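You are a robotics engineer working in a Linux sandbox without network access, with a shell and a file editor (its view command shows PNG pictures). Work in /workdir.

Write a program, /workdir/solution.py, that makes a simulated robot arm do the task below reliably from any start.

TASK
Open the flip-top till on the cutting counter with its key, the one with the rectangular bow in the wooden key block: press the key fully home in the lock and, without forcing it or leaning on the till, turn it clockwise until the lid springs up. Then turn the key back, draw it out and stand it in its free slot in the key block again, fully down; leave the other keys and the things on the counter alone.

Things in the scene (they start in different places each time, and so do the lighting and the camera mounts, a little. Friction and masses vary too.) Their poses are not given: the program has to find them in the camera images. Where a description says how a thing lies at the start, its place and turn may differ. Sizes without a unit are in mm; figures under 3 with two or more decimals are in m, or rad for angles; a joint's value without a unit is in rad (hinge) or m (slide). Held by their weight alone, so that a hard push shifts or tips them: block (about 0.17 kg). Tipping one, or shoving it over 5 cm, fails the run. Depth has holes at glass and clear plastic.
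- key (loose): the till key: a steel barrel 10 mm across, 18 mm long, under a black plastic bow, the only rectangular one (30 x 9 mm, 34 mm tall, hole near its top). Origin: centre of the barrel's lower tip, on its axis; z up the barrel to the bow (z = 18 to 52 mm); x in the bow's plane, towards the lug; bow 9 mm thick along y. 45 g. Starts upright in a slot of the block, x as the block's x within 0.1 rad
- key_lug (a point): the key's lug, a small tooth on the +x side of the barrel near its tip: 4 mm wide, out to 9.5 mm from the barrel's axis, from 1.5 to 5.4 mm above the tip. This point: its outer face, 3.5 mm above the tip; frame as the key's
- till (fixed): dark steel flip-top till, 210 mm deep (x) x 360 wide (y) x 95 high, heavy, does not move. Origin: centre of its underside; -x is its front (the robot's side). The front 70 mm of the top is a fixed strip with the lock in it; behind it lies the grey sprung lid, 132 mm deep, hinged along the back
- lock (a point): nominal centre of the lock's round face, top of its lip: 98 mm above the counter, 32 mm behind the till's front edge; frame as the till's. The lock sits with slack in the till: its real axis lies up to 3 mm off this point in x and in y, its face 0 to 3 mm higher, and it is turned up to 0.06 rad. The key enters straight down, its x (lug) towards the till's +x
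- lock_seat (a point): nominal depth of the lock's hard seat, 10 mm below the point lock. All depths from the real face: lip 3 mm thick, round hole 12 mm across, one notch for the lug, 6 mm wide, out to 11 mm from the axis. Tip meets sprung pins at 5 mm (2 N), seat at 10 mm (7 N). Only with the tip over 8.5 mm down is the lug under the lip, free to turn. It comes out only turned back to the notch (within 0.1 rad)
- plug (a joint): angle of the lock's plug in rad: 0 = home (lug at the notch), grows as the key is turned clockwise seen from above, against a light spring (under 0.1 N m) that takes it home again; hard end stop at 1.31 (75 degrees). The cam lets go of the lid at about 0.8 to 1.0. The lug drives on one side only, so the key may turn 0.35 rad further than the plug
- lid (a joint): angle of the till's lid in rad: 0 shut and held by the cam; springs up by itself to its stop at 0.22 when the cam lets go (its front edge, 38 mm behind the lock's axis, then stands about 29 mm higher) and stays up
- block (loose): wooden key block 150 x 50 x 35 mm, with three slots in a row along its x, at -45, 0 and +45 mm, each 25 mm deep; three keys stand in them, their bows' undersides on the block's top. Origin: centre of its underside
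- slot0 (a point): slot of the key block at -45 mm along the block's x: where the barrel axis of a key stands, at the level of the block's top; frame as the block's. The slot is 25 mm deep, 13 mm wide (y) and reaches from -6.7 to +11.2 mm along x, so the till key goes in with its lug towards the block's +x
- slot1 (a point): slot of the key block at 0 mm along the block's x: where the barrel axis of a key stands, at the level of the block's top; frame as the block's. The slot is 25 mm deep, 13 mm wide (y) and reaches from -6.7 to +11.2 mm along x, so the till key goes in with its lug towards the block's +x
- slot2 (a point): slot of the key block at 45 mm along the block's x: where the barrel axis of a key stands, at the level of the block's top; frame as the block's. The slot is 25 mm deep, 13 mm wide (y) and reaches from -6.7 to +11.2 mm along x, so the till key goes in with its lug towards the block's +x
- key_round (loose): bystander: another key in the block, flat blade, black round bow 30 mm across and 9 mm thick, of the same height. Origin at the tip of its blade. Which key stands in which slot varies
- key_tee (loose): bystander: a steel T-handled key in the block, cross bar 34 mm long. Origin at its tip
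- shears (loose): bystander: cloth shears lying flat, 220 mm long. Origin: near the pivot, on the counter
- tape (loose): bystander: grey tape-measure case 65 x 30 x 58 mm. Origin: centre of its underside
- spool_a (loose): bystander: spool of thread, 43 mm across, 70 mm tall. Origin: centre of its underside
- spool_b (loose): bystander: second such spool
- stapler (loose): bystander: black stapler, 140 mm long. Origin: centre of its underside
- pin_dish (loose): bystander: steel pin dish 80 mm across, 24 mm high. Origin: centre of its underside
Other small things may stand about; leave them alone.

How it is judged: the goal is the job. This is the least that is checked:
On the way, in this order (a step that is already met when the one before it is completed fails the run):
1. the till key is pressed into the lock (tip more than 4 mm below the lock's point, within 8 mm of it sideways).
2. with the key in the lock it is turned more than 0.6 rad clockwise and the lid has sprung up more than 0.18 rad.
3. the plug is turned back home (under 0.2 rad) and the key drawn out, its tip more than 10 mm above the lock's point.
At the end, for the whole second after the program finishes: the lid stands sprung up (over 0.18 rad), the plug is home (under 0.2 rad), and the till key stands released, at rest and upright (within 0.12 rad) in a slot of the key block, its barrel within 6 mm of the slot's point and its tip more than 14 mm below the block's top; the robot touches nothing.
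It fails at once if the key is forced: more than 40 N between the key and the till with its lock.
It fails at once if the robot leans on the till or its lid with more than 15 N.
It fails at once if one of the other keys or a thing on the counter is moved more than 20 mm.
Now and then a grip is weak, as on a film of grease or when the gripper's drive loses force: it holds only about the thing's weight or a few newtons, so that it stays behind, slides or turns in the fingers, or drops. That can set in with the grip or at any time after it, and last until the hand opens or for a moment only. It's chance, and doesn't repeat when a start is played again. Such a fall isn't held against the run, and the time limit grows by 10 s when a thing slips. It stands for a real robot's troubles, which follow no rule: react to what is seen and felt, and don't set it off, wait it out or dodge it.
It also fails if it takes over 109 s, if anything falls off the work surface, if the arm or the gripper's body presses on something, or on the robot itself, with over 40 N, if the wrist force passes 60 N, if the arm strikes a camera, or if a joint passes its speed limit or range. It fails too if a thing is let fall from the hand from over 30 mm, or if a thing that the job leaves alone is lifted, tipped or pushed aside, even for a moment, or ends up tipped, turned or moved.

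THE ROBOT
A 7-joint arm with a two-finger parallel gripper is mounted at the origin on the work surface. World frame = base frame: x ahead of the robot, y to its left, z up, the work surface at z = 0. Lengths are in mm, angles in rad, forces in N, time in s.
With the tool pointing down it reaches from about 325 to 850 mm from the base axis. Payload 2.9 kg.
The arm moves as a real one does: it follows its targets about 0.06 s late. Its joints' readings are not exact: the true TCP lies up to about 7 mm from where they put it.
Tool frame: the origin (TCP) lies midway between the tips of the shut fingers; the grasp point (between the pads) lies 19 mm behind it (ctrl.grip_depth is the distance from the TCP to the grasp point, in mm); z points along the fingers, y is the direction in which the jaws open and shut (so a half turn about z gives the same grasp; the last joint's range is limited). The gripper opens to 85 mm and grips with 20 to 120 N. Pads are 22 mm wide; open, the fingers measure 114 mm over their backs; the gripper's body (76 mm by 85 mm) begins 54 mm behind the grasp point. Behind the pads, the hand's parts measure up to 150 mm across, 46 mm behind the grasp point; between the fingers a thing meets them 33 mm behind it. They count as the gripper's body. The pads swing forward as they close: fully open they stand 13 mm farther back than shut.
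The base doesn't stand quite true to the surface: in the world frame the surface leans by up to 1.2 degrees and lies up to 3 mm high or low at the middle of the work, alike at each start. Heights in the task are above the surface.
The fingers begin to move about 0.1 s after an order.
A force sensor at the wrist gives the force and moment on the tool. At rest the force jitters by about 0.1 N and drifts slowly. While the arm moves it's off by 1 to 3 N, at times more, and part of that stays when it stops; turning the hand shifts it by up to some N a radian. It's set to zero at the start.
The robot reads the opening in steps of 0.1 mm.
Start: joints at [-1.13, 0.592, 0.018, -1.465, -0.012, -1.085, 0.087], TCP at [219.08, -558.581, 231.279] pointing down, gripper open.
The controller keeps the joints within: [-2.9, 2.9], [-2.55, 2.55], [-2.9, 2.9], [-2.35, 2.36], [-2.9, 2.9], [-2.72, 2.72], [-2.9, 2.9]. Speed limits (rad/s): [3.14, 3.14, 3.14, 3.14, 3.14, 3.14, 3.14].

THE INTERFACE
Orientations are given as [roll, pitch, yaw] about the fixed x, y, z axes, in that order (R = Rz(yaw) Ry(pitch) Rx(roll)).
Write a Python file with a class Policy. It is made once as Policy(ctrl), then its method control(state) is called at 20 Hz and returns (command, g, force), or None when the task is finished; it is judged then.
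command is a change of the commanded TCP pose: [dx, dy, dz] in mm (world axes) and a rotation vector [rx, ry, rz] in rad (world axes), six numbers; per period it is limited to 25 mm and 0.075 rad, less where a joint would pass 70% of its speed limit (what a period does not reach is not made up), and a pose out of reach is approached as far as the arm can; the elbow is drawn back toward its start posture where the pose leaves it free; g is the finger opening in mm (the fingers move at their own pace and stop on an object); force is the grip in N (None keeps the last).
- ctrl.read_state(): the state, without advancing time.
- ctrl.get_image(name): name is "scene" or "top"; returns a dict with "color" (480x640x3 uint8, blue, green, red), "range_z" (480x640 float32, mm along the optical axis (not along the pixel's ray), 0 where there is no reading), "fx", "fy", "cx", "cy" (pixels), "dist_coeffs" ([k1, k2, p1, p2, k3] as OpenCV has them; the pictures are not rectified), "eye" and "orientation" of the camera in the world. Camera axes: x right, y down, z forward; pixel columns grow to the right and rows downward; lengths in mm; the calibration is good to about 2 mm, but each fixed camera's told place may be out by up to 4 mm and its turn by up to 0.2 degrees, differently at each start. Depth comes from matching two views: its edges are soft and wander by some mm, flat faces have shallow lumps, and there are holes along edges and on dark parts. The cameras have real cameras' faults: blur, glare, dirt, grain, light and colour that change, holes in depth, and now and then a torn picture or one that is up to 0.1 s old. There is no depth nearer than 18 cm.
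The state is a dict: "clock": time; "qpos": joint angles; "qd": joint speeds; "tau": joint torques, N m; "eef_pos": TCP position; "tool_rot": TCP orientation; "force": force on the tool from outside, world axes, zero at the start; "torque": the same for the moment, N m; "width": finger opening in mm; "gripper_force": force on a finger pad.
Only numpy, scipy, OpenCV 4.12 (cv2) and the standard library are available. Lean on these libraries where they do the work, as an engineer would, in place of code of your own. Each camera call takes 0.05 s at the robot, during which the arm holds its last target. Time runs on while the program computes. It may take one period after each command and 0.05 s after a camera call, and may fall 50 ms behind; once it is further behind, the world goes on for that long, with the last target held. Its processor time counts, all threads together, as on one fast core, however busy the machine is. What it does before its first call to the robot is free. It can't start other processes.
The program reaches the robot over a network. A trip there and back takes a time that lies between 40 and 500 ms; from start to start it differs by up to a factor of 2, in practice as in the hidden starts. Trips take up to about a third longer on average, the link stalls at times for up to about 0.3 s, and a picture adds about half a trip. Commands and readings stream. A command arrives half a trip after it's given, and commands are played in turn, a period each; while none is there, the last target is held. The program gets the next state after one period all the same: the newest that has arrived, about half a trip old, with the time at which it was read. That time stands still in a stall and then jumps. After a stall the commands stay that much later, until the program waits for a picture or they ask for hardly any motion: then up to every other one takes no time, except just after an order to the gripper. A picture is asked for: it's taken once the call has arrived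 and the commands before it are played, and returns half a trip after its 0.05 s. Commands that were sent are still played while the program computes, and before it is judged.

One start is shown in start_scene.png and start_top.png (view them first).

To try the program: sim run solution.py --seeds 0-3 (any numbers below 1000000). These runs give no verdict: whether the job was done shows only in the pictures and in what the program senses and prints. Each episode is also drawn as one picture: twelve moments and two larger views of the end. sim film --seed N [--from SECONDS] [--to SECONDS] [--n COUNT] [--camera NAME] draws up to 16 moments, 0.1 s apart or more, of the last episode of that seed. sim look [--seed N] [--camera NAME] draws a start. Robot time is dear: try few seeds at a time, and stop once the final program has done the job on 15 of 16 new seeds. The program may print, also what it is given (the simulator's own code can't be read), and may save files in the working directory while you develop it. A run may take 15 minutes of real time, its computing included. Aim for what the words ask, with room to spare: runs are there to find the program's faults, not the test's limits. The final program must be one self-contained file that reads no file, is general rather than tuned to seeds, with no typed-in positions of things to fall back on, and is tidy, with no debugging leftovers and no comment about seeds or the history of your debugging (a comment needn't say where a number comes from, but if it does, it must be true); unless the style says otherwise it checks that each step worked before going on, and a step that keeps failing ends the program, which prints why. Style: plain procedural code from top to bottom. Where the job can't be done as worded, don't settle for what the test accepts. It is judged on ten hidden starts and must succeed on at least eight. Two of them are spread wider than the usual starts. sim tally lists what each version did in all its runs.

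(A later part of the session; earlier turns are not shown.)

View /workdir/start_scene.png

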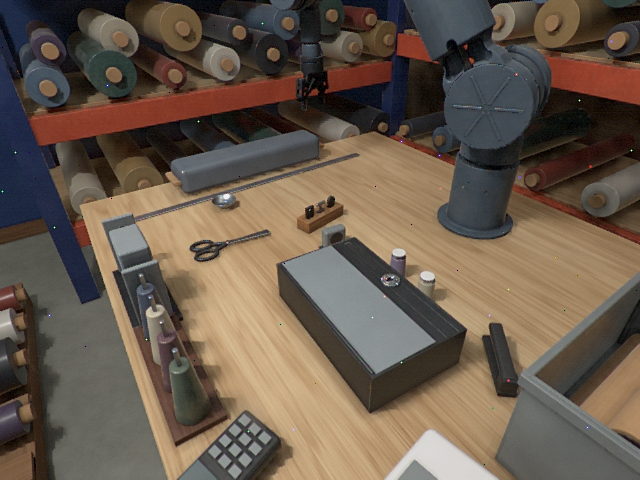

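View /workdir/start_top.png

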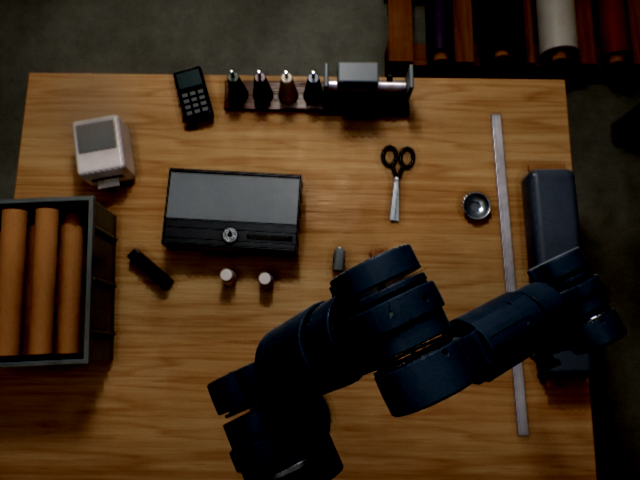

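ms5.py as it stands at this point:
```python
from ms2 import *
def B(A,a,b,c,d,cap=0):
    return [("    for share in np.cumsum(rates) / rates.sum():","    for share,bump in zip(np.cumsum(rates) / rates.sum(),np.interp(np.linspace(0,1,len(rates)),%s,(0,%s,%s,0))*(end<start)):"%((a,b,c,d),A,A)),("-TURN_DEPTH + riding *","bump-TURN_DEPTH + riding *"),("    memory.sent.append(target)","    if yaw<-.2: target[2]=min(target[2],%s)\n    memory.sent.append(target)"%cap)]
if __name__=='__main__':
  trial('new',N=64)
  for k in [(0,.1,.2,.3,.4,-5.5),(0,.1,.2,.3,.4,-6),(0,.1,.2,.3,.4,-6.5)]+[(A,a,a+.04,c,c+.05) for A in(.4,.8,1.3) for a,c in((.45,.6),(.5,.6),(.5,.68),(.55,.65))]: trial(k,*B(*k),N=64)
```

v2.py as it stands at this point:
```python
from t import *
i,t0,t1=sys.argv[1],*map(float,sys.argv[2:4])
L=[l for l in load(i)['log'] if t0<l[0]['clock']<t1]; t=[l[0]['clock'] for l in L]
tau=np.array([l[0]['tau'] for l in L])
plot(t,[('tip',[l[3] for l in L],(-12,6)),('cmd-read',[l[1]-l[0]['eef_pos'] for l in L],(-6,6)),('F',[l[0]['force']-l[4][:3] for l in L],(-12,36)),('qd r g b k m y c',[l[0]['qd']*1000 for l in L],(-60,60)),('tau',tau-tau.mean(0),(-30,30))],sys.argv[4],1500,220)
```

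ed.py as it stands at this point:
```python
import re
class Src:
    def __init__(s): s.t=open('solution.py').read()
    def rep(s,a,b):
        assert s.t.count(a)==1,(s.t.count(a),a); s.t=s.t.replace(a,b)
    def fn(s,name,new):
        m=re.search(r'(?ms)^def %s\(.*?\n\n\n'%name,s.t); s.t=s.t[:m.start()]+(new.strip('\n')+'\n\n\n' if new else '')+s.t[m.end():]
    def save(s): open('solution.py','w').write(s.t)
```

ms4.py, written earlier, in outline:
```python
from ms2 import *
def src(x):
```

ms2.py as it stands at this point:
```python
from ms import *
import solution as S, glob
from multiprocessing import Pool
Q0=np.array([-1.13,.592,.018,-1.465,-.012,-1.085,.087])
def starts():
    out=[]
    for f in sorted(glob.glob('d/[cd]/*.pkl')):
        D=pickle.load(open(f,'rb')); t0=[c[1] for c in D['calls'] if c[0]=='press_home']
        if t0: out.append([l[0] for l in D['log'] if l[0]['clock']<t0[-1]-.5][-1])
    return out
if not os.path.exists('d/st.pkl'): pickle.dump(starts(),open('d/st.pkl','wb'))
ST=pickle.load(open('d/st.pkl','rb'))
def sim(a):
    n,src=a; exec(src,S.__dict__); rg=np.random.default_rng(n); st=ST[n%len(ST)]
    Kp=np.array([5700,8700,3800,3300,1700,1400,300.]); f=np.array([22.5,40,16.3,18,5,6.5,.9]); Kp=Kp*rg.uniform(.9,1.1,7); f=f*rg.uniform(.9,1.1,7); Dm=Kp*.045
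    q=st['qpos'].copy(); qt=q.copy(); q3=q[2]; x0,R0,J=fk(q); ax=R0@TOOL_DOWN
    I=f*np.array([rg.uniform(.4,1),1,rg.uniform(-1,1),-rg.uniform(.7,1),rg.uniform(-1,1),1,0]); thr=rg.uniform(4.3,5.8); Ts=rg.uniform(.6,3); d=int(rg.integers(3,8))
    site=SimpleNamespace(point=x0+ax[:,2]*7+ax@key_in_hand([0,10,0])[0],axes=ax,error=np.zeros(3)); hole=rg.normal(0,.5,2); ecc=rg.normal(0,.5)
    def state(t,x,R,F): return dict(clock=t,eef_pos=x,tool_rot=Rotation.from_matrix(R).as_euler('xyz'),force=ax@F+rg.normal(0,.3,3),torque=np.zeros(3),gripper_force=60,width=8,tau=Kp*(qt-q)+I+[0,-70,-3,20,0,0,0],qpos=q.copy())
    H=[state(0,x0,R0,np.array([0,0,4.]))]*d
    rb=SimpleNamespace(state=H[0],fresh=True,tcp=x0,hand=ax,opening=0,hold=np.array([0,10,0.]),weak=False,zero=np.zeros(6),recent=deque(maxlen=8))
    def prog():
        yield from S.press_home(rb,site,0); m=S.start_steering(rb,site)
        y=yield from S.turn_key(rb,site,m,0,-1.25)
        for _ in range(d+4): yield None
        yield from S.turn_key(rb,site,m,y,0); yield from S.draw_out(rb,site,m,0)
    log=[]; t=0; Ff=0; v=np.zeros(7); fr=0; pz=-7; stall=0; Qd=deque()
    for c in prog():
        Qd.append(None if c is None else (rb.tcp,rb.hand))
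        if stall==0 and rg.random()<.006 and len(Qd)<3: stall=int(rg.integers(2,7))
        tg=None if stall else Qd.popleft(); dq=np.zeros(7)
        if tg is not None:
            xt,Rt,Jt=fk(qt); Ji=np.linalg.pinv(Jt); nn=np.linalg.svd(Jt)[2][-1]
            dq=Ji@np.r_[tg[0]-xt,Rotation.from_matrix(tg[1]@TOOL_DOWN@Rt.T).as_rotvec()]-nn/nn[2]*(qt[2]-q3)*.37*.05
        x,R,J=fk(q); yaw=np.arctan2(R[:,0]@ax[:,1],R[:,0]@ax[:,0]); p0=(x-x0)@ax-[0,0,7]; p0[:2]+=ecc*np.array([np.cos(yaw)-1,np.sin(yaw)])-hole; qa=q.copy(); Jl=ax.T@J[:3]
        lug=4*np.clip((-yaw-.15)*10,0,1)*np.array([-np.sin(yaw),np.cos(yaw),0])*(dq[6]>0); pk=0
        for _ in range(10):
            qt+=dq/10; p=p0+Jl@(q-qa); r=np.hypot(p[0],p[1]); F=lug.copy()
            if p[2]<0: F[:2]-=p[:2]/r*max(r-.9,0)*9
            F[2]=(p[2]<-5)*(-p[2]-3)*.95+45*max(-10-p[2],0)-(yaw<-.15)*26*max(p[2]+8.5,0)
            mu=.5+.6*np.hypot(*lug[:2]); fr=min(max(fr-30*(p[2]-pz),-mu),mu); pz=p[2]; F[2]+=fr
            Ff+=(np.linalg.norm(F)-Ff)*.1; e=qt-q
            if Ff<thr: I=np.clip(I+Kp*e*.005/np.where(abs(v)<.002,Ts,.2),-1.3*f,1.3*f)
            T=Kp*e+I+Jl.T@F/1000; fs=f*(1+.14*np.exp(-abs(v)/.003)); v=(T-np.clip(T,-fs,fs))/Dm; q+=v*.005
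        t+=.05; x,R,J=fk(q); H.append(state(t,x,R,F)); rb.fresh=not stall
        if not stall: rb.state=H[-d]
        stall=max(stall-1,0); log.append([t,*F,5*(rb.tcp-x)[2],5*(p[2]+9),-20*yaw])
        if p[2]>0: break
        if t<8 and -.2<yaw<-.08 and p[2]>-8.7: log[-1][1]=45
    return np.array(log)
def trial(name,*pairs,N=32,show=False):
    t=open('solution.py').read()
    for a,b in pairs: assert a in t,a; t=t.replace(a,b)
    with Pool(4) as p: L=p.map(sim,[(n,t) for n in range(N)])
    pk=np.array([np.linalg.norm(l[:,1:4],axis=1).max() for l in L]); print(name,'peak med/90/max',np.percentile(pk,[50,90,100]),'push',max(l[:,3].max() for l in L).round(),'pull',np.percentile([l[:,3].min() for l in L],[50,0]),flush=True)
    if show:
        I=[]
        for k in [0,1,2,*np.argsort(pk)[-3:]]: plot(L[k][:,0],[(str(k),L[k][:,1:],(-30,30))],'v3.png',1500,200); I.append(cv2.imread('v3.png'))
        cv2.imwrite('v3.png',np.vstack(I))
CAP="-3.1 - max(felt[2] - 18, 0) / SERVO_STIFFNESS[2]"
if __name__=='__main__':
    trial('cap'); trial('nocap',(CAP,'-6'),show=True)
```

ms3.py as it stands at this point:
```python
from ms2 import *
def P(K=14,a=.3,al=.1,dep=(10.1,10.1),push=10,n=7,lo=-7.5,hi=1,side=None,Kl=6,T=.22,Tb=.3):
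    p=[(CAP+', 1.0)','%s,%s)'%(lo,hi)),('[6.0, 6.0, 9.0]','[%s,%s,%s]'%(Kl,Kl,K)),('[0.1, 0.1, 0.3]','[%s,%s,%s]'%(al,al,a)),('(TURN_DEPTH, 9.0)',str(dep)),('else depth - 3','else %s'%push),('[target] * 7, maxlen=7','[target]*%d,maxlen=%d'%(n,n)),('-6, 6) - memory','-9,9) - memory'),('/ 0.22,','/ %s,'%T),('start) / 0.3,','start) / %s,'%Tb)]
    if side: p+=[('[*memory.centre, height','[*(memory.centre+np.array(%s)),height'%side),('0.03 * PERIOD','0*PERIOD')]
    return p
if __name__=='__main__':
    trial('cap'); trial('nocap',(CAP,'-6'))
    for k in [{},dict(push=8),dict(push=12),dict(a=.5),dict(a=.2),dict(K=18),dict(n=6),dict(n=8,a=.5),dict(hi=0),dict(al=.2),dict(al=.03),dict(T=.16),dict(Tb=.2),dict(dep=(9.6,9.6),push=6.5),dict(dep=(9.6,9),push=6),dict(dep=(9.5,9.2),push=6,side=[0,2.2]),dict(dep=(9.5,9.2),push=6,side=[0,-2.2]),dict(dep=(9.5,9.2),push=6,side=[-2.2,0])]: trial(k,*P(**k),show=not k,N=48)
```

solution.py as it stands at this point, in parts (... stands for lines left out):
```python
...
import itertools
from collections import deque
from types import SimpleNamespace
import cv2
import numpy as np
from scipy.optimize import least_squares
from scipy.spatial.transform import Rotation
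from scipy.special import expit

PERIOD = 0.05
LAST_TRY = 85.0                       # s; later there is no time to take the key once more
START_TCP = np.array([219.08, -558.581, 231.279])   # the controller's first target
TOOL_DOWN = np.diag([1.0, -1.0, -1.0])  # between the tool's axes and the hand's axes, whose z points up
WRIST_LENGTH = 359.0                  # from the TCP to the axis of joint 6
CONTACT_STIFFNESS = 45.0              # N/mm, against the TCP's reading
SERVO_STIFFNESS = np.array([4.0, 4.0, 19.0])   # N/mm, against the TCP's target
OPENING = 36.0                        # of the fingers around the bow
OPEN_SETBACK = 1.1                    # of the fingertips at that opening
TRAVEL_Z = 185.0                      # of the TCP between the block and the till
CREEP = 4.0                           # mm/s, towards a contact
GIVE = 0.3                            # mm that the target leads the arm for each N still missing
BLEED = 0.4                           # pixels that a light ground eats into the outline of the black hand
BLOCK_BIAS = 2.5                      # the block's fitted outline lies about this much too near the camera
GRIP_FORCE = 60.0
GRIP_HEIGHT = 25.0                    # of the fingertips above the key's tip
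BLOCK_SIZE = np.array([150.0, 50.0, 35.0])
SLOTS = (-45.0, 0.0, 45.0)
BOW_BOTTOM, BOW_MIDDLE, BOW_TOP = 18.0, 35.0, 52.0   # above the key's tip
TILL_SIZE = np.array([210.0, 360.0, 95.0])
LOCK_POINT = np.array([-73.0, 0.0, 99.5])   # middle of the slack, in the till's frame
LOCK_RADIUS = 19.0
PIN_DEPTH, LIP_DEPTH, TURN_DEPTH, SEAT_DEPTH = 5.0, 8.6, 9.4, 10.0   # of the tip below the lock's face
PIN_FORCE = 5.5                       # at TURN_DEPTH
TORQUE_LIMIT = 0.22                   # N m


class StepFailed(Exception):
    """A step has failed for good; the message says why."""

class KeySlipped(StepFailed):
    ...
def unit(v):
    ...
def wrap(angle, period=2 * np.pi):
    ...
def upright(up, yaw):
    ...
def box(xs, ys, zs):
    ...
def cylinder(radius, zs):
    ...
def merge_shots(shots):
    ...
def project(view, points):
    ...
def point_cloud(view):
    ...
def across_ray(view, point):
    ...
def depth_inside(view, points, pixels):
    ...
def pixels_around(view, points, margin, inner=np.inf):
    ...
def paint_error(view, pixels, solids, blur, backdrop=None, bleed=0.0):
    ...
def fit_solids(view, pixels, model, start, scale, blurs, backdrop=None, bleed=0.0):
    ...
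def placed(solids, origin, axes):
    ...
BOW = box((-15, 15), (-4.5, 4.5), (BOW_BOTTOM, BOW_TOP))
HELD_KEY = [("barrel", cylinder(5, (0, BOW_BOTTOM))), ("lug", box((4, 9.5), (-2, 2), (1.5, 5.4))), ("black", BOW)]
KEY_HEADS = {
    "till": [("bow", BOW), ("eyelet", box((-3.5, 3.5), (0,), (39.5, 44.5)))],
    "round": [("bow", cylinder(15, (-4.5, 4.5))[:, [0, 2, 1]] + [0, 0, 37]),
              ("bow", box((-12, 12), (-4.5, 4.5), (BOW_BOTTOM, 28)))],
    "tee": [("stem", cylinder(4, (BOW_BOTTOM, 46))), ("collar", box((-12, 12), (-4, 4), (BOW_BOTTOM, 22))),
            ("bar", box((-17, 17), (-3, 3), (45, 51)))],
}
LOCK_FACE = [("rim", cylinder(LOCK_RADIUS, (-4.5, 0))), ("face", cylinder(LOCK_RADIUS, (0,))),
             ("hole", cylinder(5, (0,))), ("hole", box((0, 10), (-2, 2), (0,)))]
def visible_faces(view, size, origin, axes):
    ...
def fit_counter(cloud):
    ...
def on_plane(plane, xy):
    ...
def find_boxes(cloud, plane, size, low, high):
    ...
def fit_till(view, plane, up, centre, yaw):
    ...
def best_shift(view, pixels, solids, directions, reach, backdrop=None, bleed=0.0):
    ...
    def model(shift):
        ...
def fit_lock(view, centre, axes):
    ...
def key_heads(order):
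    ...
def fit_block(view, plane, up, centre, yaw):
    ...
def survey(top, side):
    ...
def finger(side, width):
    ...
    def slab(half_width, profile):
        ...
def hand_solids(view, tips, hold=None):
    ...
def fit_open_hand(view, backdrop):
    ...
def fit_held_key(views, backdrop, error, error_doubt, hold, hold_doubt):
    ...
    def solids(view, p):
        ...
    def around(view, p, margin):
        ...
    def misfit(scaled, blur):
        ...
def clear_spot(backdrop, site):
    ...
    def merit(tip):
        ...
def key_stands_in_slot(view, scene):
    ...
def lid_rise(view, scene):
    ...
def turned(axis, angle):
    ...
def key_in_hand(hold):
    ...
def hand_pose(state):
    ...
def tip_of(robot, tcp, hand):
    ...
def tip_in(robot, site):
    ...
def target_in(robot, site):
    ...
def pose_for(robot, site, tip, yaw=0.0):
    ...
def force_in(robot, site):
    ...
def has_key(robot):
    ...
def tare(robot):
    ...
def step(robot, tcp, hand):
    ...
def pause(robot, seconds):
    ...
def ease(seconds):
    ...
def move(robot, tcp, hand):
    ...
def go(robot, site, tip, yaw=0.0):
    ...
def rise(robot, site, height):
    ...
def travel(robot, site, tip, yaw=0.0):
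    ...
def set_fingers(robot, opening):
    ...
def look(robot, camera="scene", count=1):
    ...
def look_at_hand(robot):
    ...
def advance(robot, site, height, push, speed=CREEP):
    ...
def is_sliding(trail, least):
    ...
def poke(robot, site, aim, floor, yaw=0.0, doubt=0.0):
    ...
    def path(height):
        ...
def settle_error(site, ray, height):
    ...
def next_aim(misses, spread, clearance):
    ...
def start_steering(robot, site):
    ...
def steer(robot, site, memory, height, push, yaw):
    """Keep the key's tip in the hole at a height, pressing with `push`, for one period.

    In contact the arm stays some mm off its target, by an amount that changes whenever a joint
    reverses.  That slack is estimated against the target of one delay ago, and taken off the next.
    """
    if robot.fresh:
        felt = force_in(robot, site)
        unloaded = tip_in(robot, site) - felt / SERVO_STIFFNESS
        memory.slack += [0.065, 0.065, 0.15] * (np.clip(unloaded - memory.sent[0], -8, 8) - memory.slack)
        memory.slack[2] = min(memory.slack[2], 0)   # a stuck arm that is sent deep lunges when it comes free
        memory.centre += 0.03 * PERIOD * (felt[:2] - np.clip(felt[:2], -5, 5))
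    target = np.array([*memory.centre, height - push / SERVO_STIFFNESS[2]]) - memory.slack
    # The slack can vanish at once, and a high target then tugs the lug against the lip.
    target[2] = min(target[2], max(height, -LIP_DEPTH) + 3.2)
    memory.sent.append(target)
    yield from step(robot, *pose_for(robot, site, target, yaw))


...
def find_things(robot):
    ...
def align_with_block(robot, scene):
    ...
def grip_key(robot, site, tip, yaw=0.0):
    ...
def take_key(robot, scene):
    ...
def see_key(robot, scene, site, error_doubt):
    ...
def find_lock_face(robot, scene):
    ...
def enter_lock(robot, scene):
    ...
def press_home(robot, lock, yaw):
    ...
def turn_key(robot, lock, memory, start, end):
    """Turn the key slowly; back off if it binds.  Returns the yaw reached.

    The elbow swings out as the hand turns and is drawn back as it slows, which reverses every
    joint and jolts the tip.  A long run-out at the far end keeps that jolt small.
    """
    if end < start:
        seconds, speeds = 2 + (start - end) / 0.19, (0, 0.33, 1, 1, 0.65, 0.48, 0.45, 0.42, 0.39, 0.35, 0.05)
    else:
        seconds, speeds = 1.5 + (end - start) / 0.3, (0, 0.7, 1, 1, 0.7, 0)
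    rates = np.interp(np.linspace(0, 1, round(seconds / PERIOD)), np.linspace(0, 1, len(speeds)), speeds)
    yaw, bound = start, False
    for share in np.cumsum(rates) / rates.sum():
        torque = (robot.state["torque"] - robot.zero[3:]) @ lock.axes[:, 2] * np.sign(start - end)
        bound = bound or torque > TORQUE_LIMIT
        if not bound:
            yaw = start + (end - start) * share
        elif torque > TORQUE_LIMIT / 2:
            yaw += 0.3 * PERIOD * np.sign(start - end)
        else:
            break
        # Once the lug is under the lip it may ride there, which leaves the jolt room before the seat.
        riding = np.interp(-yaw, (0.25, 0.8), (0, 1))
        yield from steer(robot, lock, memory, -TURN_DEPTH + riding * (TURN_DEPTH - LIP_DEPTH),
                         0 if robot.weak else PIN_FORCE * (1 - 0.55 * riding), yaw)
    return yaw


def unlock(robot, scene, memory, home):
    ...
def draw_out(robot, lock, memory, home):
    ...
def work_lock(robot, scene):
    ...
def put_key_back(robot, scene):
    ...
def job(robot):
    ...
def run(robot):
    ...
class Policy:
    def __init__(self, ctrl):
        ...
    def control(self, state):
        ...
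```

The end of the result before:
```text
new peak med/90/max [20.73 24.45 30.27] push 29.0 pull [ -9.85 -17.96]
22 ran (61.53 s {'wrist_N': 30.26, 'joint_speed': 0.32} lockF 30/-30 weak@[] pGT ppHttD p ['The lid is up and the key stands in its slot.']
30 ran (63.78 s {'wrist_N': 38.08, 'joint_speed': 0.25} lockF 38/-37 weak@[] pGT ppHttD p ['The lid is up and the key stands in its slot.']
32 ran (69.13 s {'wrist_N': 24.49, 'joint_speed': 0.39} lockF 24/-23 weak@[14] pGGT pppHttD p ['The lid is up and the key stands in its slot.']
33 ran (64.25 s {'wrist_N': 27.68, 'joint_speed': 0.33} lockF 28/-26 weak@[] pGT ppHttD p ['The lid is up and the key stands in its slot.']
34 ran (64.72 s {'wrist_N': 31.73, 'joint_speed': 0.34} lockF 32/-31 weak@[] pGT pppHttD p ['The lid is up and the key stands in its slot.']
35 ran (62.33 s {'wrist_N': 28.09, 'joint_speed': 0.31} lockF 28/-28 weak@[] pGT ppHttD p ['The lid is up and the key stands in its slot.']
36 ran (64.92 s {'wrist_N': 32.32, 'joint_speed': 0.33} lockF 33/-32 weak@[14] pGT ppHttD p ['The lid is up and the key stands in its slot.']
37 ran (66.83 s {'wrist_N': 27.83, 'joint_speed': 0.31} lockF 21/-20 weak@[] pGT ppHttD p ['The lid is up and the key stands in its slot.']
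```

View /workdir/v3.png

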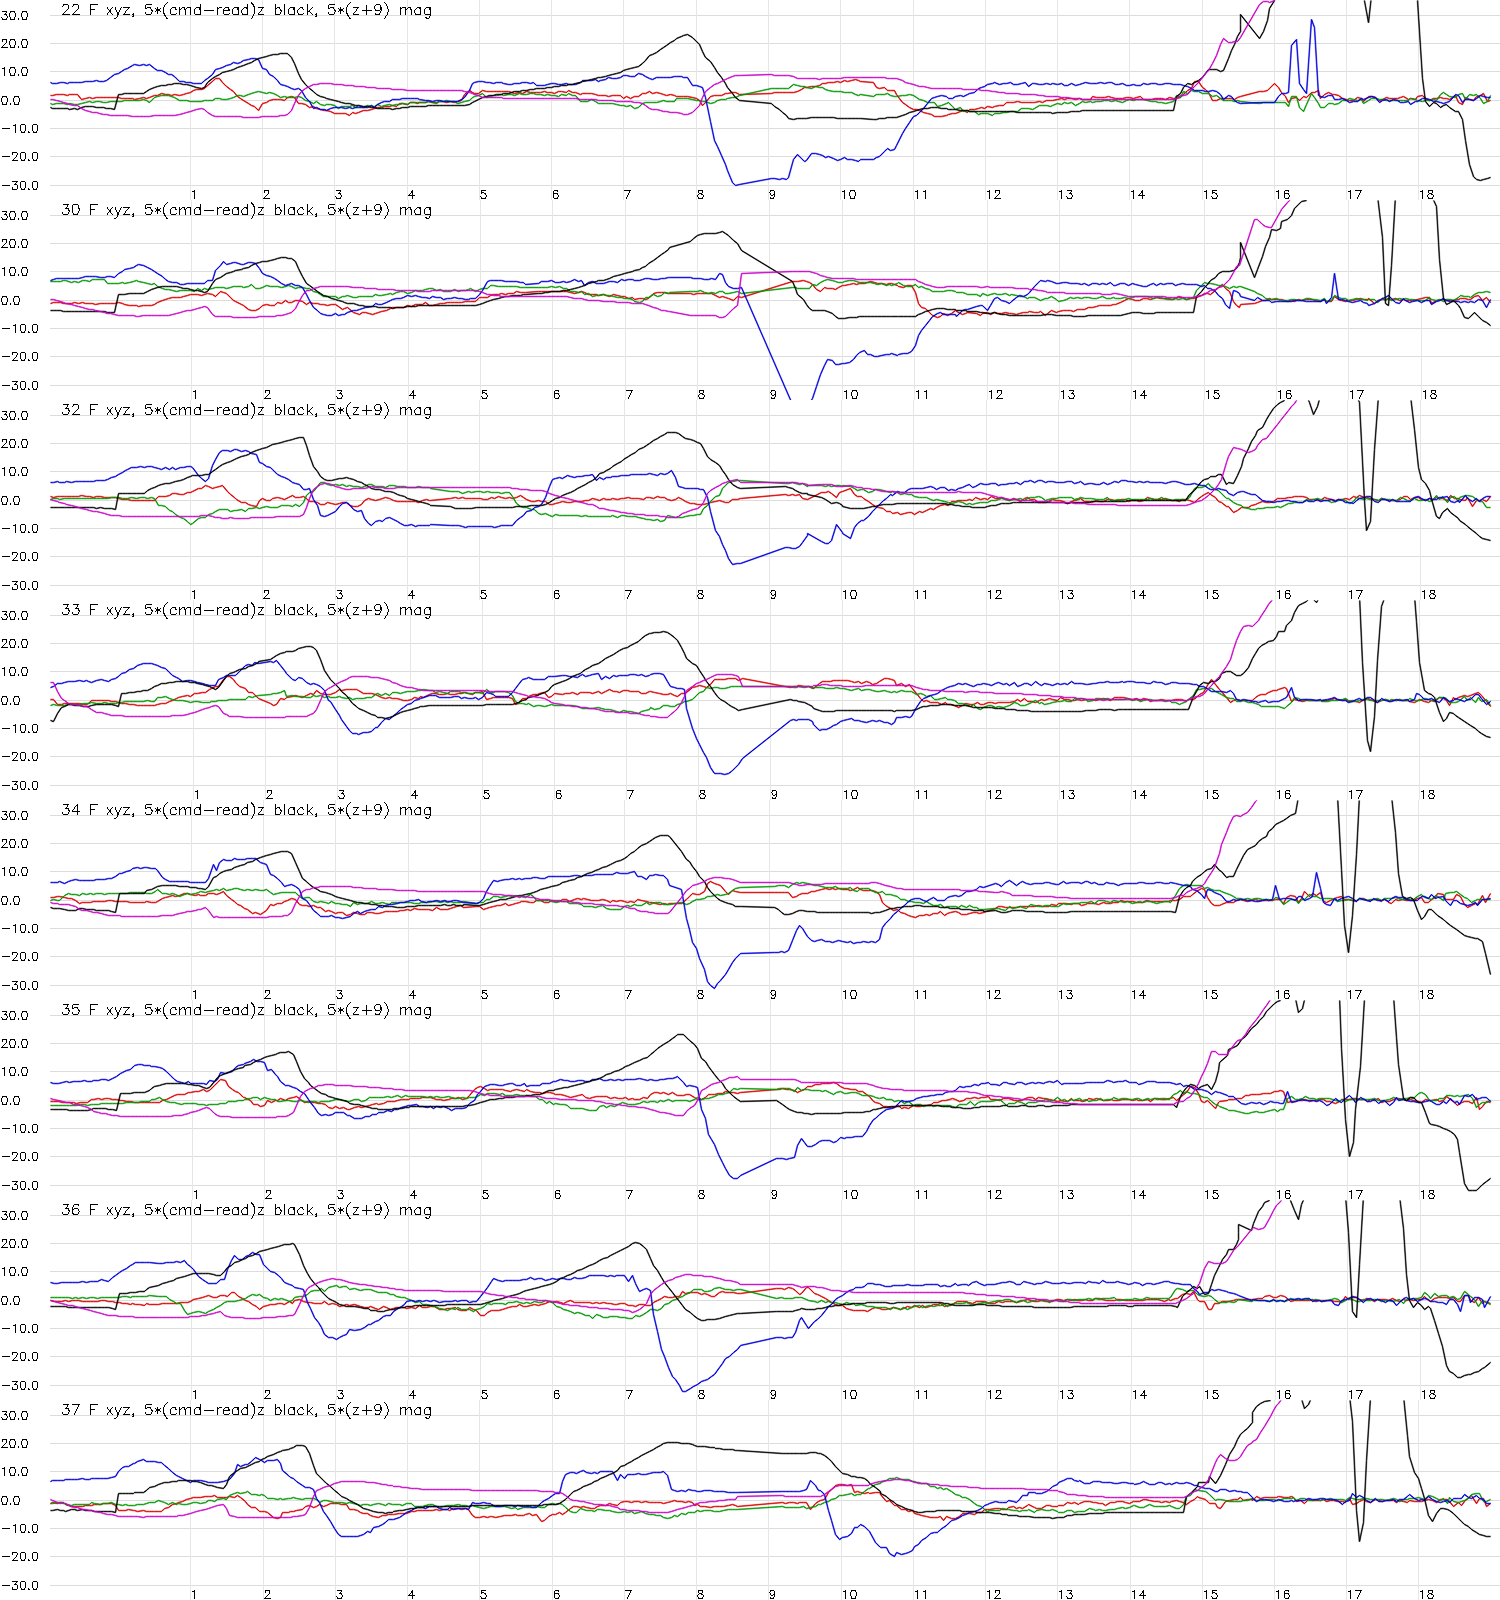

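```bash
cd /workdir; mkdir -p d/f; for i in 22 30 32 33 34 35 36 37; do cp d/r$i.pkl d/f; done; python3 - <<'E'
t=open('ms2.py').read()
t=t.replace("Ff+=(np.linalg.norm(F)-Ff)*.1","Ff=Ff+(F-Ff)*.005/TF").replace("if Ff<thr","if np.linalg.norm(Ff)<thr").replace("Ts=rg.uniform(.6,3)","Ts=rg.uniform(.6,3); TF=rg.uniform(.15,.4)")
open('ms2.py','w').write(t)
E
cat > ms5.py <<'E'
from ms2 import *
def A(push=10,K=19,a=.15,al=.065,Kl=4,sp=None,Tb=.3):
    p=[("-TURN_DEPTH + riding * (TURN_DEPTH - LIP_DEPTH)","-10.15"),("PIN_FORCE * (1 - 0.55 * riding)",str(push)),("+ 3.2)","+ 9)"),('[4.0, 4.0, 19.0]',str([Kl,Kl,K])),('[0.065, 0.065, 0.15]',str([al,al,a])),('start) / 0.3,','start) / %s,'%Tb)]
    if sp: p+=[('0.19, (0, 0.33, 1, 1, 0.65, 0.48, 0.45, 0.42, 0.39, 0.35, 0.05)',sp)]
    return p
S1='0.16,(0,.12,.3,.8,1,.8,.5,.45,.42,.39,.36,.33,.05)';S2='0.15,(0,.15,.2,.5,1,.9,.55,.47,.44,.41,.38,.35,.05)'
if __name__=='__main__':
  trial('cur',N=64)
  for k in [{},dict(push=8.5),dict(push=12),dict(a=.22),dict(K=14),dict(K=25,a=.2),dict(sp=S1),dict(sp=S2),dict(sp=S1,push=8.5),dict(sp=S1,a=.2),dict(sp=S1,al=.1),dict(sp=S1,Kl=7)]: trial(k,*A(**k),N=64,show=k==dict(sp=S1))
E
python3 ms5.py; grep -A22 "seed 22: " log.txt | grep -E "turn|draw"; python3 v2.py 22 45 50 v2.png
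```

View /workdir/v3.png

View /workdir/v2.png

```text
cur peak med/90/max [24.65 29.25 39.  ] push 39.0 pull [-21.99 -29.95]
{} peak med/90/max [37.93 41.22 45.01] push 45.0 pull [ -0.5  -25.95]
{'push': 8.5} peak med/90/max [36.68 39.89 44.74] push 45.0 pull [ -0.5  -26.21]
{'push': 12} peak med/90/max [38.8  41.8  44.96] push 45.0 pull [ -0.5  -25.17]
{'a': 0.22} peak med/90/max [36.14 38.82 41.31] push 41.0 pull [ -0.5  -26.06]
{'K': 14} peak med/90/max [34.84 38.53 40.41] push 40.0 pull [ -0.5 -25.9]
{'K': 25, 'a': 0.2} peak med/90/max [38.12 42.23 44.67] push 44.0 pull [ -0.5  -25.51]
{'sp': '0.16,(0,.12,.3,.8,1,.8,.5,.45,.42,.39,.36,.33,.05)'} peak med/90/max [35.49 39.59 42.22] push 42.0 pull [ -0.5  -28.37]
{'sp': '0.15,(0,.15,.2,.5,1,.9,.55,.47,.44,.41,.38,.35,.05)'} peak med/90/max [34.46 39.19 41.54] push 41.0 pull [ -0.5  -25.02]
{'sp': '0.16,(0,.12,.3,.8,1,.8,.5,.45,.42,.39,.36,.33,.05)', 'push': 8.5} peak med/90/max [34.25 38.12 40.51] push 40.0 pull [ -0.5  -32.29]
{'sp': '0.16,(0,.12,.3,.8,1,.8,.5,.45,.42,.39,.36,.33,.05)', 'a': 0.2} peak med/90/max [34.86 38.75 41.37] push 41.0 pull [ -0.5  -23.85]
{'sp': '0.16,(0,.12,.3,.8,1,.8,.5,.45,.42,.39,.36,.33,.05)', 'al': 0.1} peak med/90/max [35.16 37.59 40.47] push 40.0 pull [ -0.5 -24.5]
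{'sp': '0.16,(0,.12,.3,.8,1,.8,.5,.45,.42,.39,.36,.33,.05)', 'Kl': 7} peak med/90/max [36.16 39.97 43.13] push 43.0 pull [ -0.5  -28.65]
    38.6 turn_key -1.25 tip [ 0.21  0.03 -7.23] F [  2.31   0.81 -29.68]
    44.6 turn_key 0.00 tip [ 0.18 -0.11 -8.89] F [0.75 1.5  5.53]
    47.2 draw_out None
```

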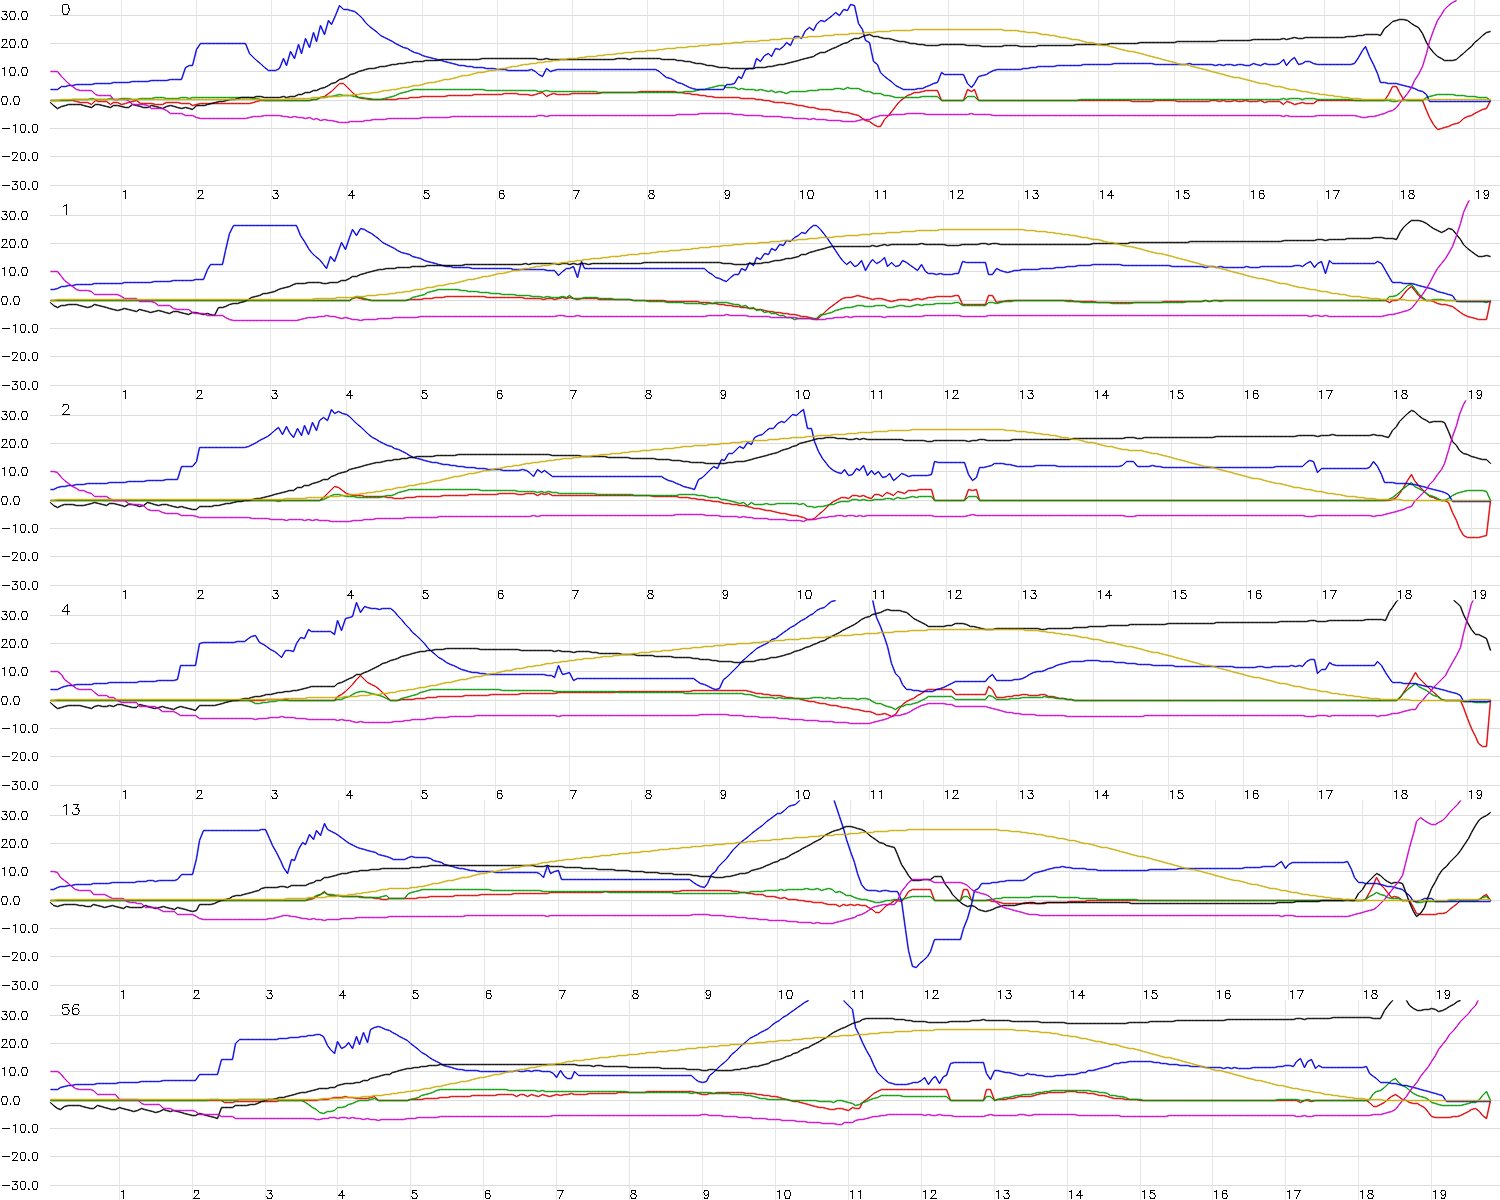

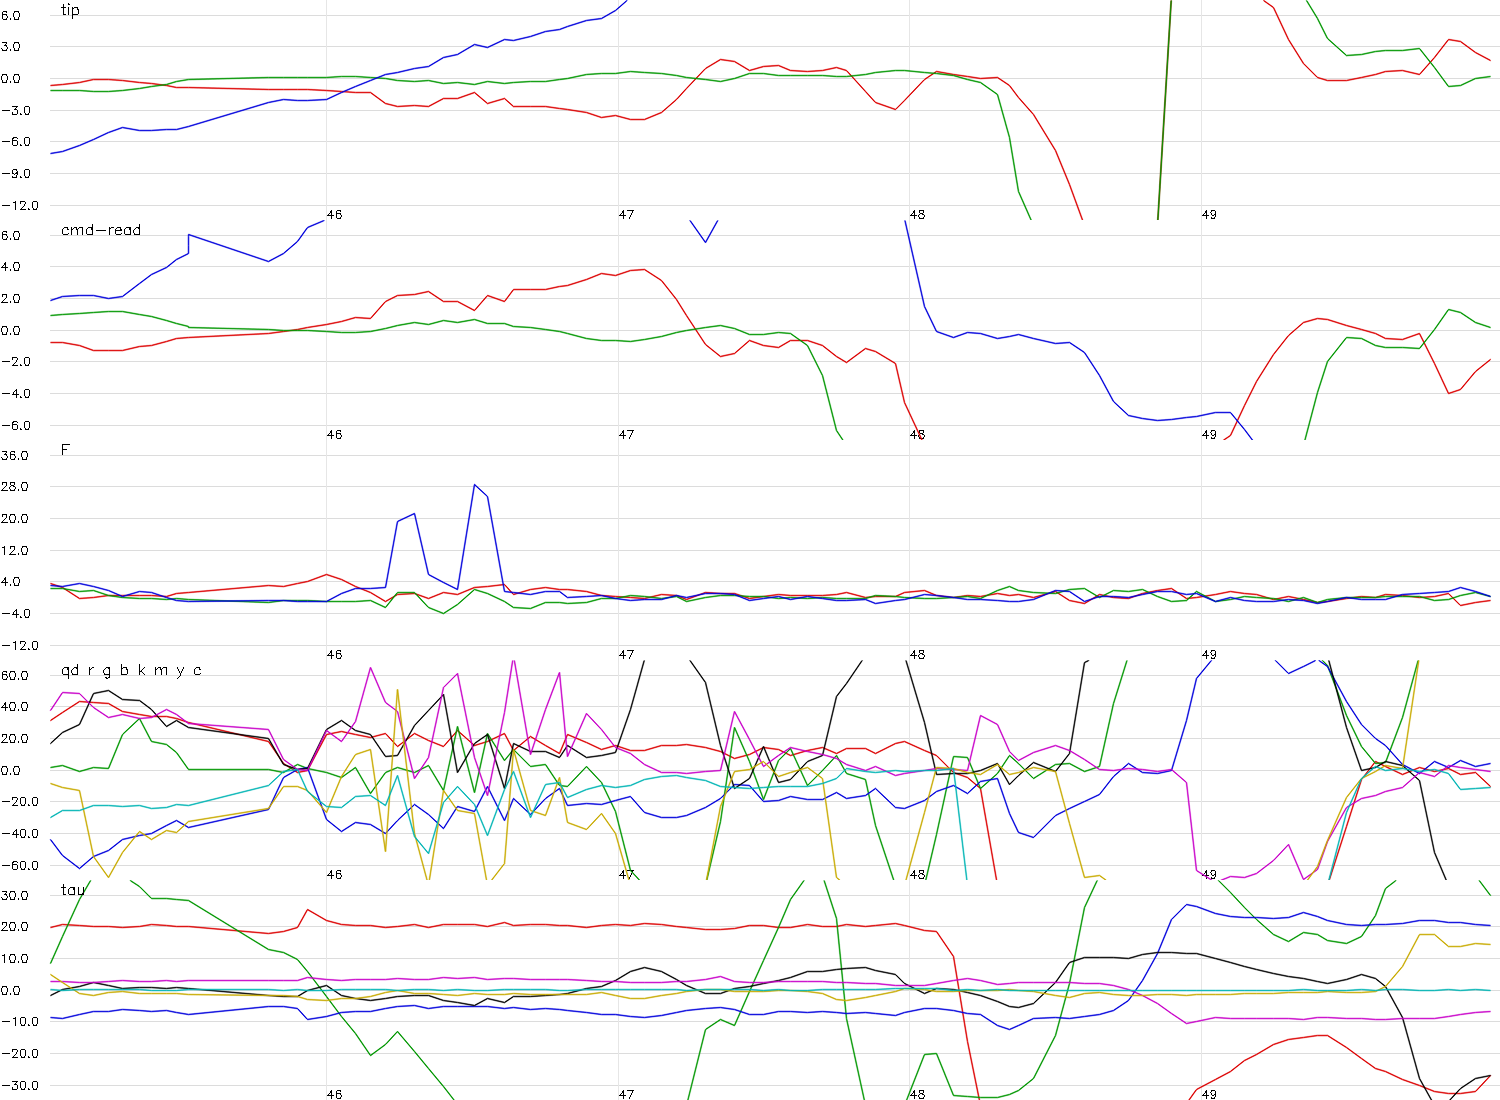

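```bash
cd /workdir; python3 - <<'E'
from ed import *
s=Src()
s.t=re.sub(r"    # The slack can vanish at once, and a high.*\n.*\n","",s.t)
s.t=re.sub(r"        # Once the lug is under the lip it may ride.*\n.*\n.*\n.*\n",'''        depth, push = SEAT_DEPTH, HOME_FORCE
        if not memory.jolted:
            depth, push = np.interp(-yaw, (0.25, 0.8), (TURN_DEPTH, LIP_DEPTH)), np.interp(-yaw, (0.25, 0.8), (5.5, 2.5))
            if yaw < -0.85 and memory.sent[-1][2] > -6.2:
                memory.jolted = True
                memory.slack[2] -= SEAT_DEPTH - depth
                depth = SEAT_DEPTH
        yield from steer(robot, lock, memory, -depth, 0 if robot.weak else push, yaw)
''',s.t)
s.rep("PIN_FORCE = 5.5 ","HOME_FORCE = 11.0\nPIN_FORCE = 5.5 ")
s.save()
E
cat > ms5.py <<'E'
from ms4 import *
if __name__=='__main__':
  with Pool(4) as p:
    for th in(-5.6,-6,-6.4,-6.8,-7.2,-7.6):
      for hf in(10,13):
        t=T0.replace('> -6.2','> %s'%th).replace('HOME_FORCE = 11.0','HOME_FORCE = %s'%hf)
        print(th,hf,np.percentile(p.map(peak,[(1000+n,t) for n in range(80)]),[50,90,100],axis=0).T.ravel())
  for f in sorted(glob.glob('d/[b-f]/*.pkl')):
    D=pickle.load(open(f,'rb')); t1=[c[1] for c in D['calls'] if c[0]=='draw_out']
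    if not t1: continue
    L=[l for l in D['log'] if t1[0]-3<l[0]['clock']<t1[0] and -2.5<l[3][2]<8]; F=np.array([(l[0]['force']-l[4][:3])@D['scene'].lock.axes for l in L]); k=F[:,2].argmax(); j=max(i for i,l in enumerate(L) if l[3][2]<-.8)
    print(f,'bump %.0f at %.1f'%(F[k,2],L[k][3][2]),'lat',F[j,:2],'n',sum(-.8<l[3][2]<3 for l in L))
E
python3 ms5.py
```

```text
-5.6 10 [60. 60. 60. 60. 60. 60. 60. 60. 60.]
-5.6 13 [60. 60. 60. 60. 60. 60. 60. 60. 60.]
-6 10 [60. 60. 60. 60. 60. 60. 60. 60. 60.]
-6 13 [60. 60. 60. 60. 60. 60. 60. 60. 60.]
-6.4 10 [60. 60. 60. 60. 60. 60. 60. 60. 60.]
-6.4 13 [60. 60. 60. 60. 60. 60. 60. 60. 60.]
-6.8 10 [60. 60. 60. 60. 60. 60. 60. 60. 60.]
-6.8 13 [60. 60. 60. 60. 60. 60. 60. 60. 60.]
-7.2 10 [60. 60. 60. 60. 60. 60. 60. 60. 60.]
-7.2 13 [60. 60. 60. 60. 60. 60. 60. 60. 60.]
-7.6 10 [60. 60. 60. 60. 60. 60. 60. 60. 60.]
-7.6 13 [60. 60. 60. 60. 60. 60. 60. 60. 60.]
d/b/r0.pkl bump 2 at -0.3 lat [ 4.89 -0.11] n 6
d/b/r1.pkl bump 1 at 0.1 lat [-0.13 -0.25] n 7
d/b/r2.pkl bump 0 at -0.4 lat [-2.5  -4.16] n 7
d/b/r3.pkl bump -0 at -0.7 lat [0.21 0.04] n 7
d/b/r4.pkl bump 1 at 0.4 lat [-2.92 -5.13] n 6
d/b/r5.pkl bump 0 at 1.0 lat [-1.54 -2.19] n 8
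d/b/r6.pkl bump 2 at -0.0 lat [4.84 1.74] n 4
d/b/r7.pkl bump -0 at 2.7 lat [ 2.75 -0.36] n 5
d/b/r8.pkl bump 1 at 4.2 lat [0.23 0.49] n 3
d/b/r9.pkl bump 0 at 3.9 lat [-0.26 -0.03] n 4
d/c/r1.pkl bump 0 at 3.2 lat [ 1.02 -2.98] n 6
d/c/r10.pkl bump 0 at 0.4 lat [-2.66 -4.81] n 7
d/c/r11.pkl bump 4 at -0.2 lat [4.95 0.59] n 11
d/c/r12.pkl bump 0 at -1.0 lat [0.36 0.68] n 6
d/c/r13.pkl bump 0 at 0.4 lat [ 0.88 -0.2 ] n 8
d/c/r14.pkl bump 0 at -0.0 lat [ 0.03 -1.13] n 11
d/c/r15.pkl bump 1 at -0.1 lat [2.45 0.96] n 10
d/c/r16.pkl bump 0 at -0.6 lat [-0.1   0.16] n 7
d/d/r15.pkl bump 1 at -0.1 lat [3.16 0.35] n 8
d/d/r16.pkl bump 0 at 0.2 lat [-3.31  0.09] n 8
d/d/r17.pkl bump 2 at -0.0 lat [-0.18  4.11] n 12
d/d/r18.pkl bump 2 at -0.3 lat [-0.45 -3.61] n 8
d/d/r19.pkl bump 0 at 0.0 lat [-2.02  4.03] n 8
d/d/r20.pkl bump 0 at 5.1 lat [ 1.09 -0.05] n 3
d/d/r21.pkl bump 0 at 0.8 lat [-0.12 -3.48] n 9
d/d/r22.pkl bump 0 at -0.5 lat [-1.08  2.33] n 13
d/d/r23.pkl bump 0 at 0.0 lat [-0.89 -2.25] n 7
d/d/r24.pkl bump 0 at -0.1 lat [-1.01  2.41] n 11
d/d/r25.pkl bump 1 at 0.9 lat [-0.22 -2.84] n 11
d/d/r27.pkl bump 0 at 2.5 lat [-2.7   3.64] n 9
d/d/r28.pkl bump 0 at -1.5 lat [ 0.09 -0.35] n 7
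d/e/r17.pkl bump 0 at 4.3 lat [ 3.36 -3.1 ] n 5
d/e/r18.pkl bump 21 at 0.3 lat [ 3.68 -3.  ] n 10
d/e/r22.pkl bump 0 at -1.7 lat [ 1.15 -0.21] n 7
d/e/r25.pkl bump 0 at -0.5 lat [-0.29  0.79] n 6
d/e/r26.pkl bump 1 at -0.1 lat [ 2.42 -1.91] n 5
d/e/r29.pkl bump 1 at -2.3 lat [0.43 0.18] n 9
d/e/r30.pkl bump 0 at -2.4 lat [0.86 0.19] n 11
d/e/r31.pkl bump 0 at 3.6 lat [ 2.11 -0.6 ] n 5
d/f/r22.pkl bump 28 at 3.2 lat [ 2.61 -1.13] n 8
d/f/r30.pkl bump 9 at 3.5 lat [ 0.06 -0.06] n 9
d/f/r32.pkl bump 0 at 6.8 lat [ 1.39 -0.65] n 3
d/f/r33.pkl bump 4 at -0.1 lat [ 4.13 -1.87] n 11
d/f/r34.pkl bump 10 at 4.8 lat [-0.2   0.35] n 9
d/f/r35.pkl bump 3 at -0.1 lat [ 2.47 -3.89] n 5
d/f/r36.pkl bump 1 at 4.4 lat [ 1.23 -0.33] n 4
d/f/r37.pkl bump 0 at 4.6 lat [0.81 0.27] n 4
```

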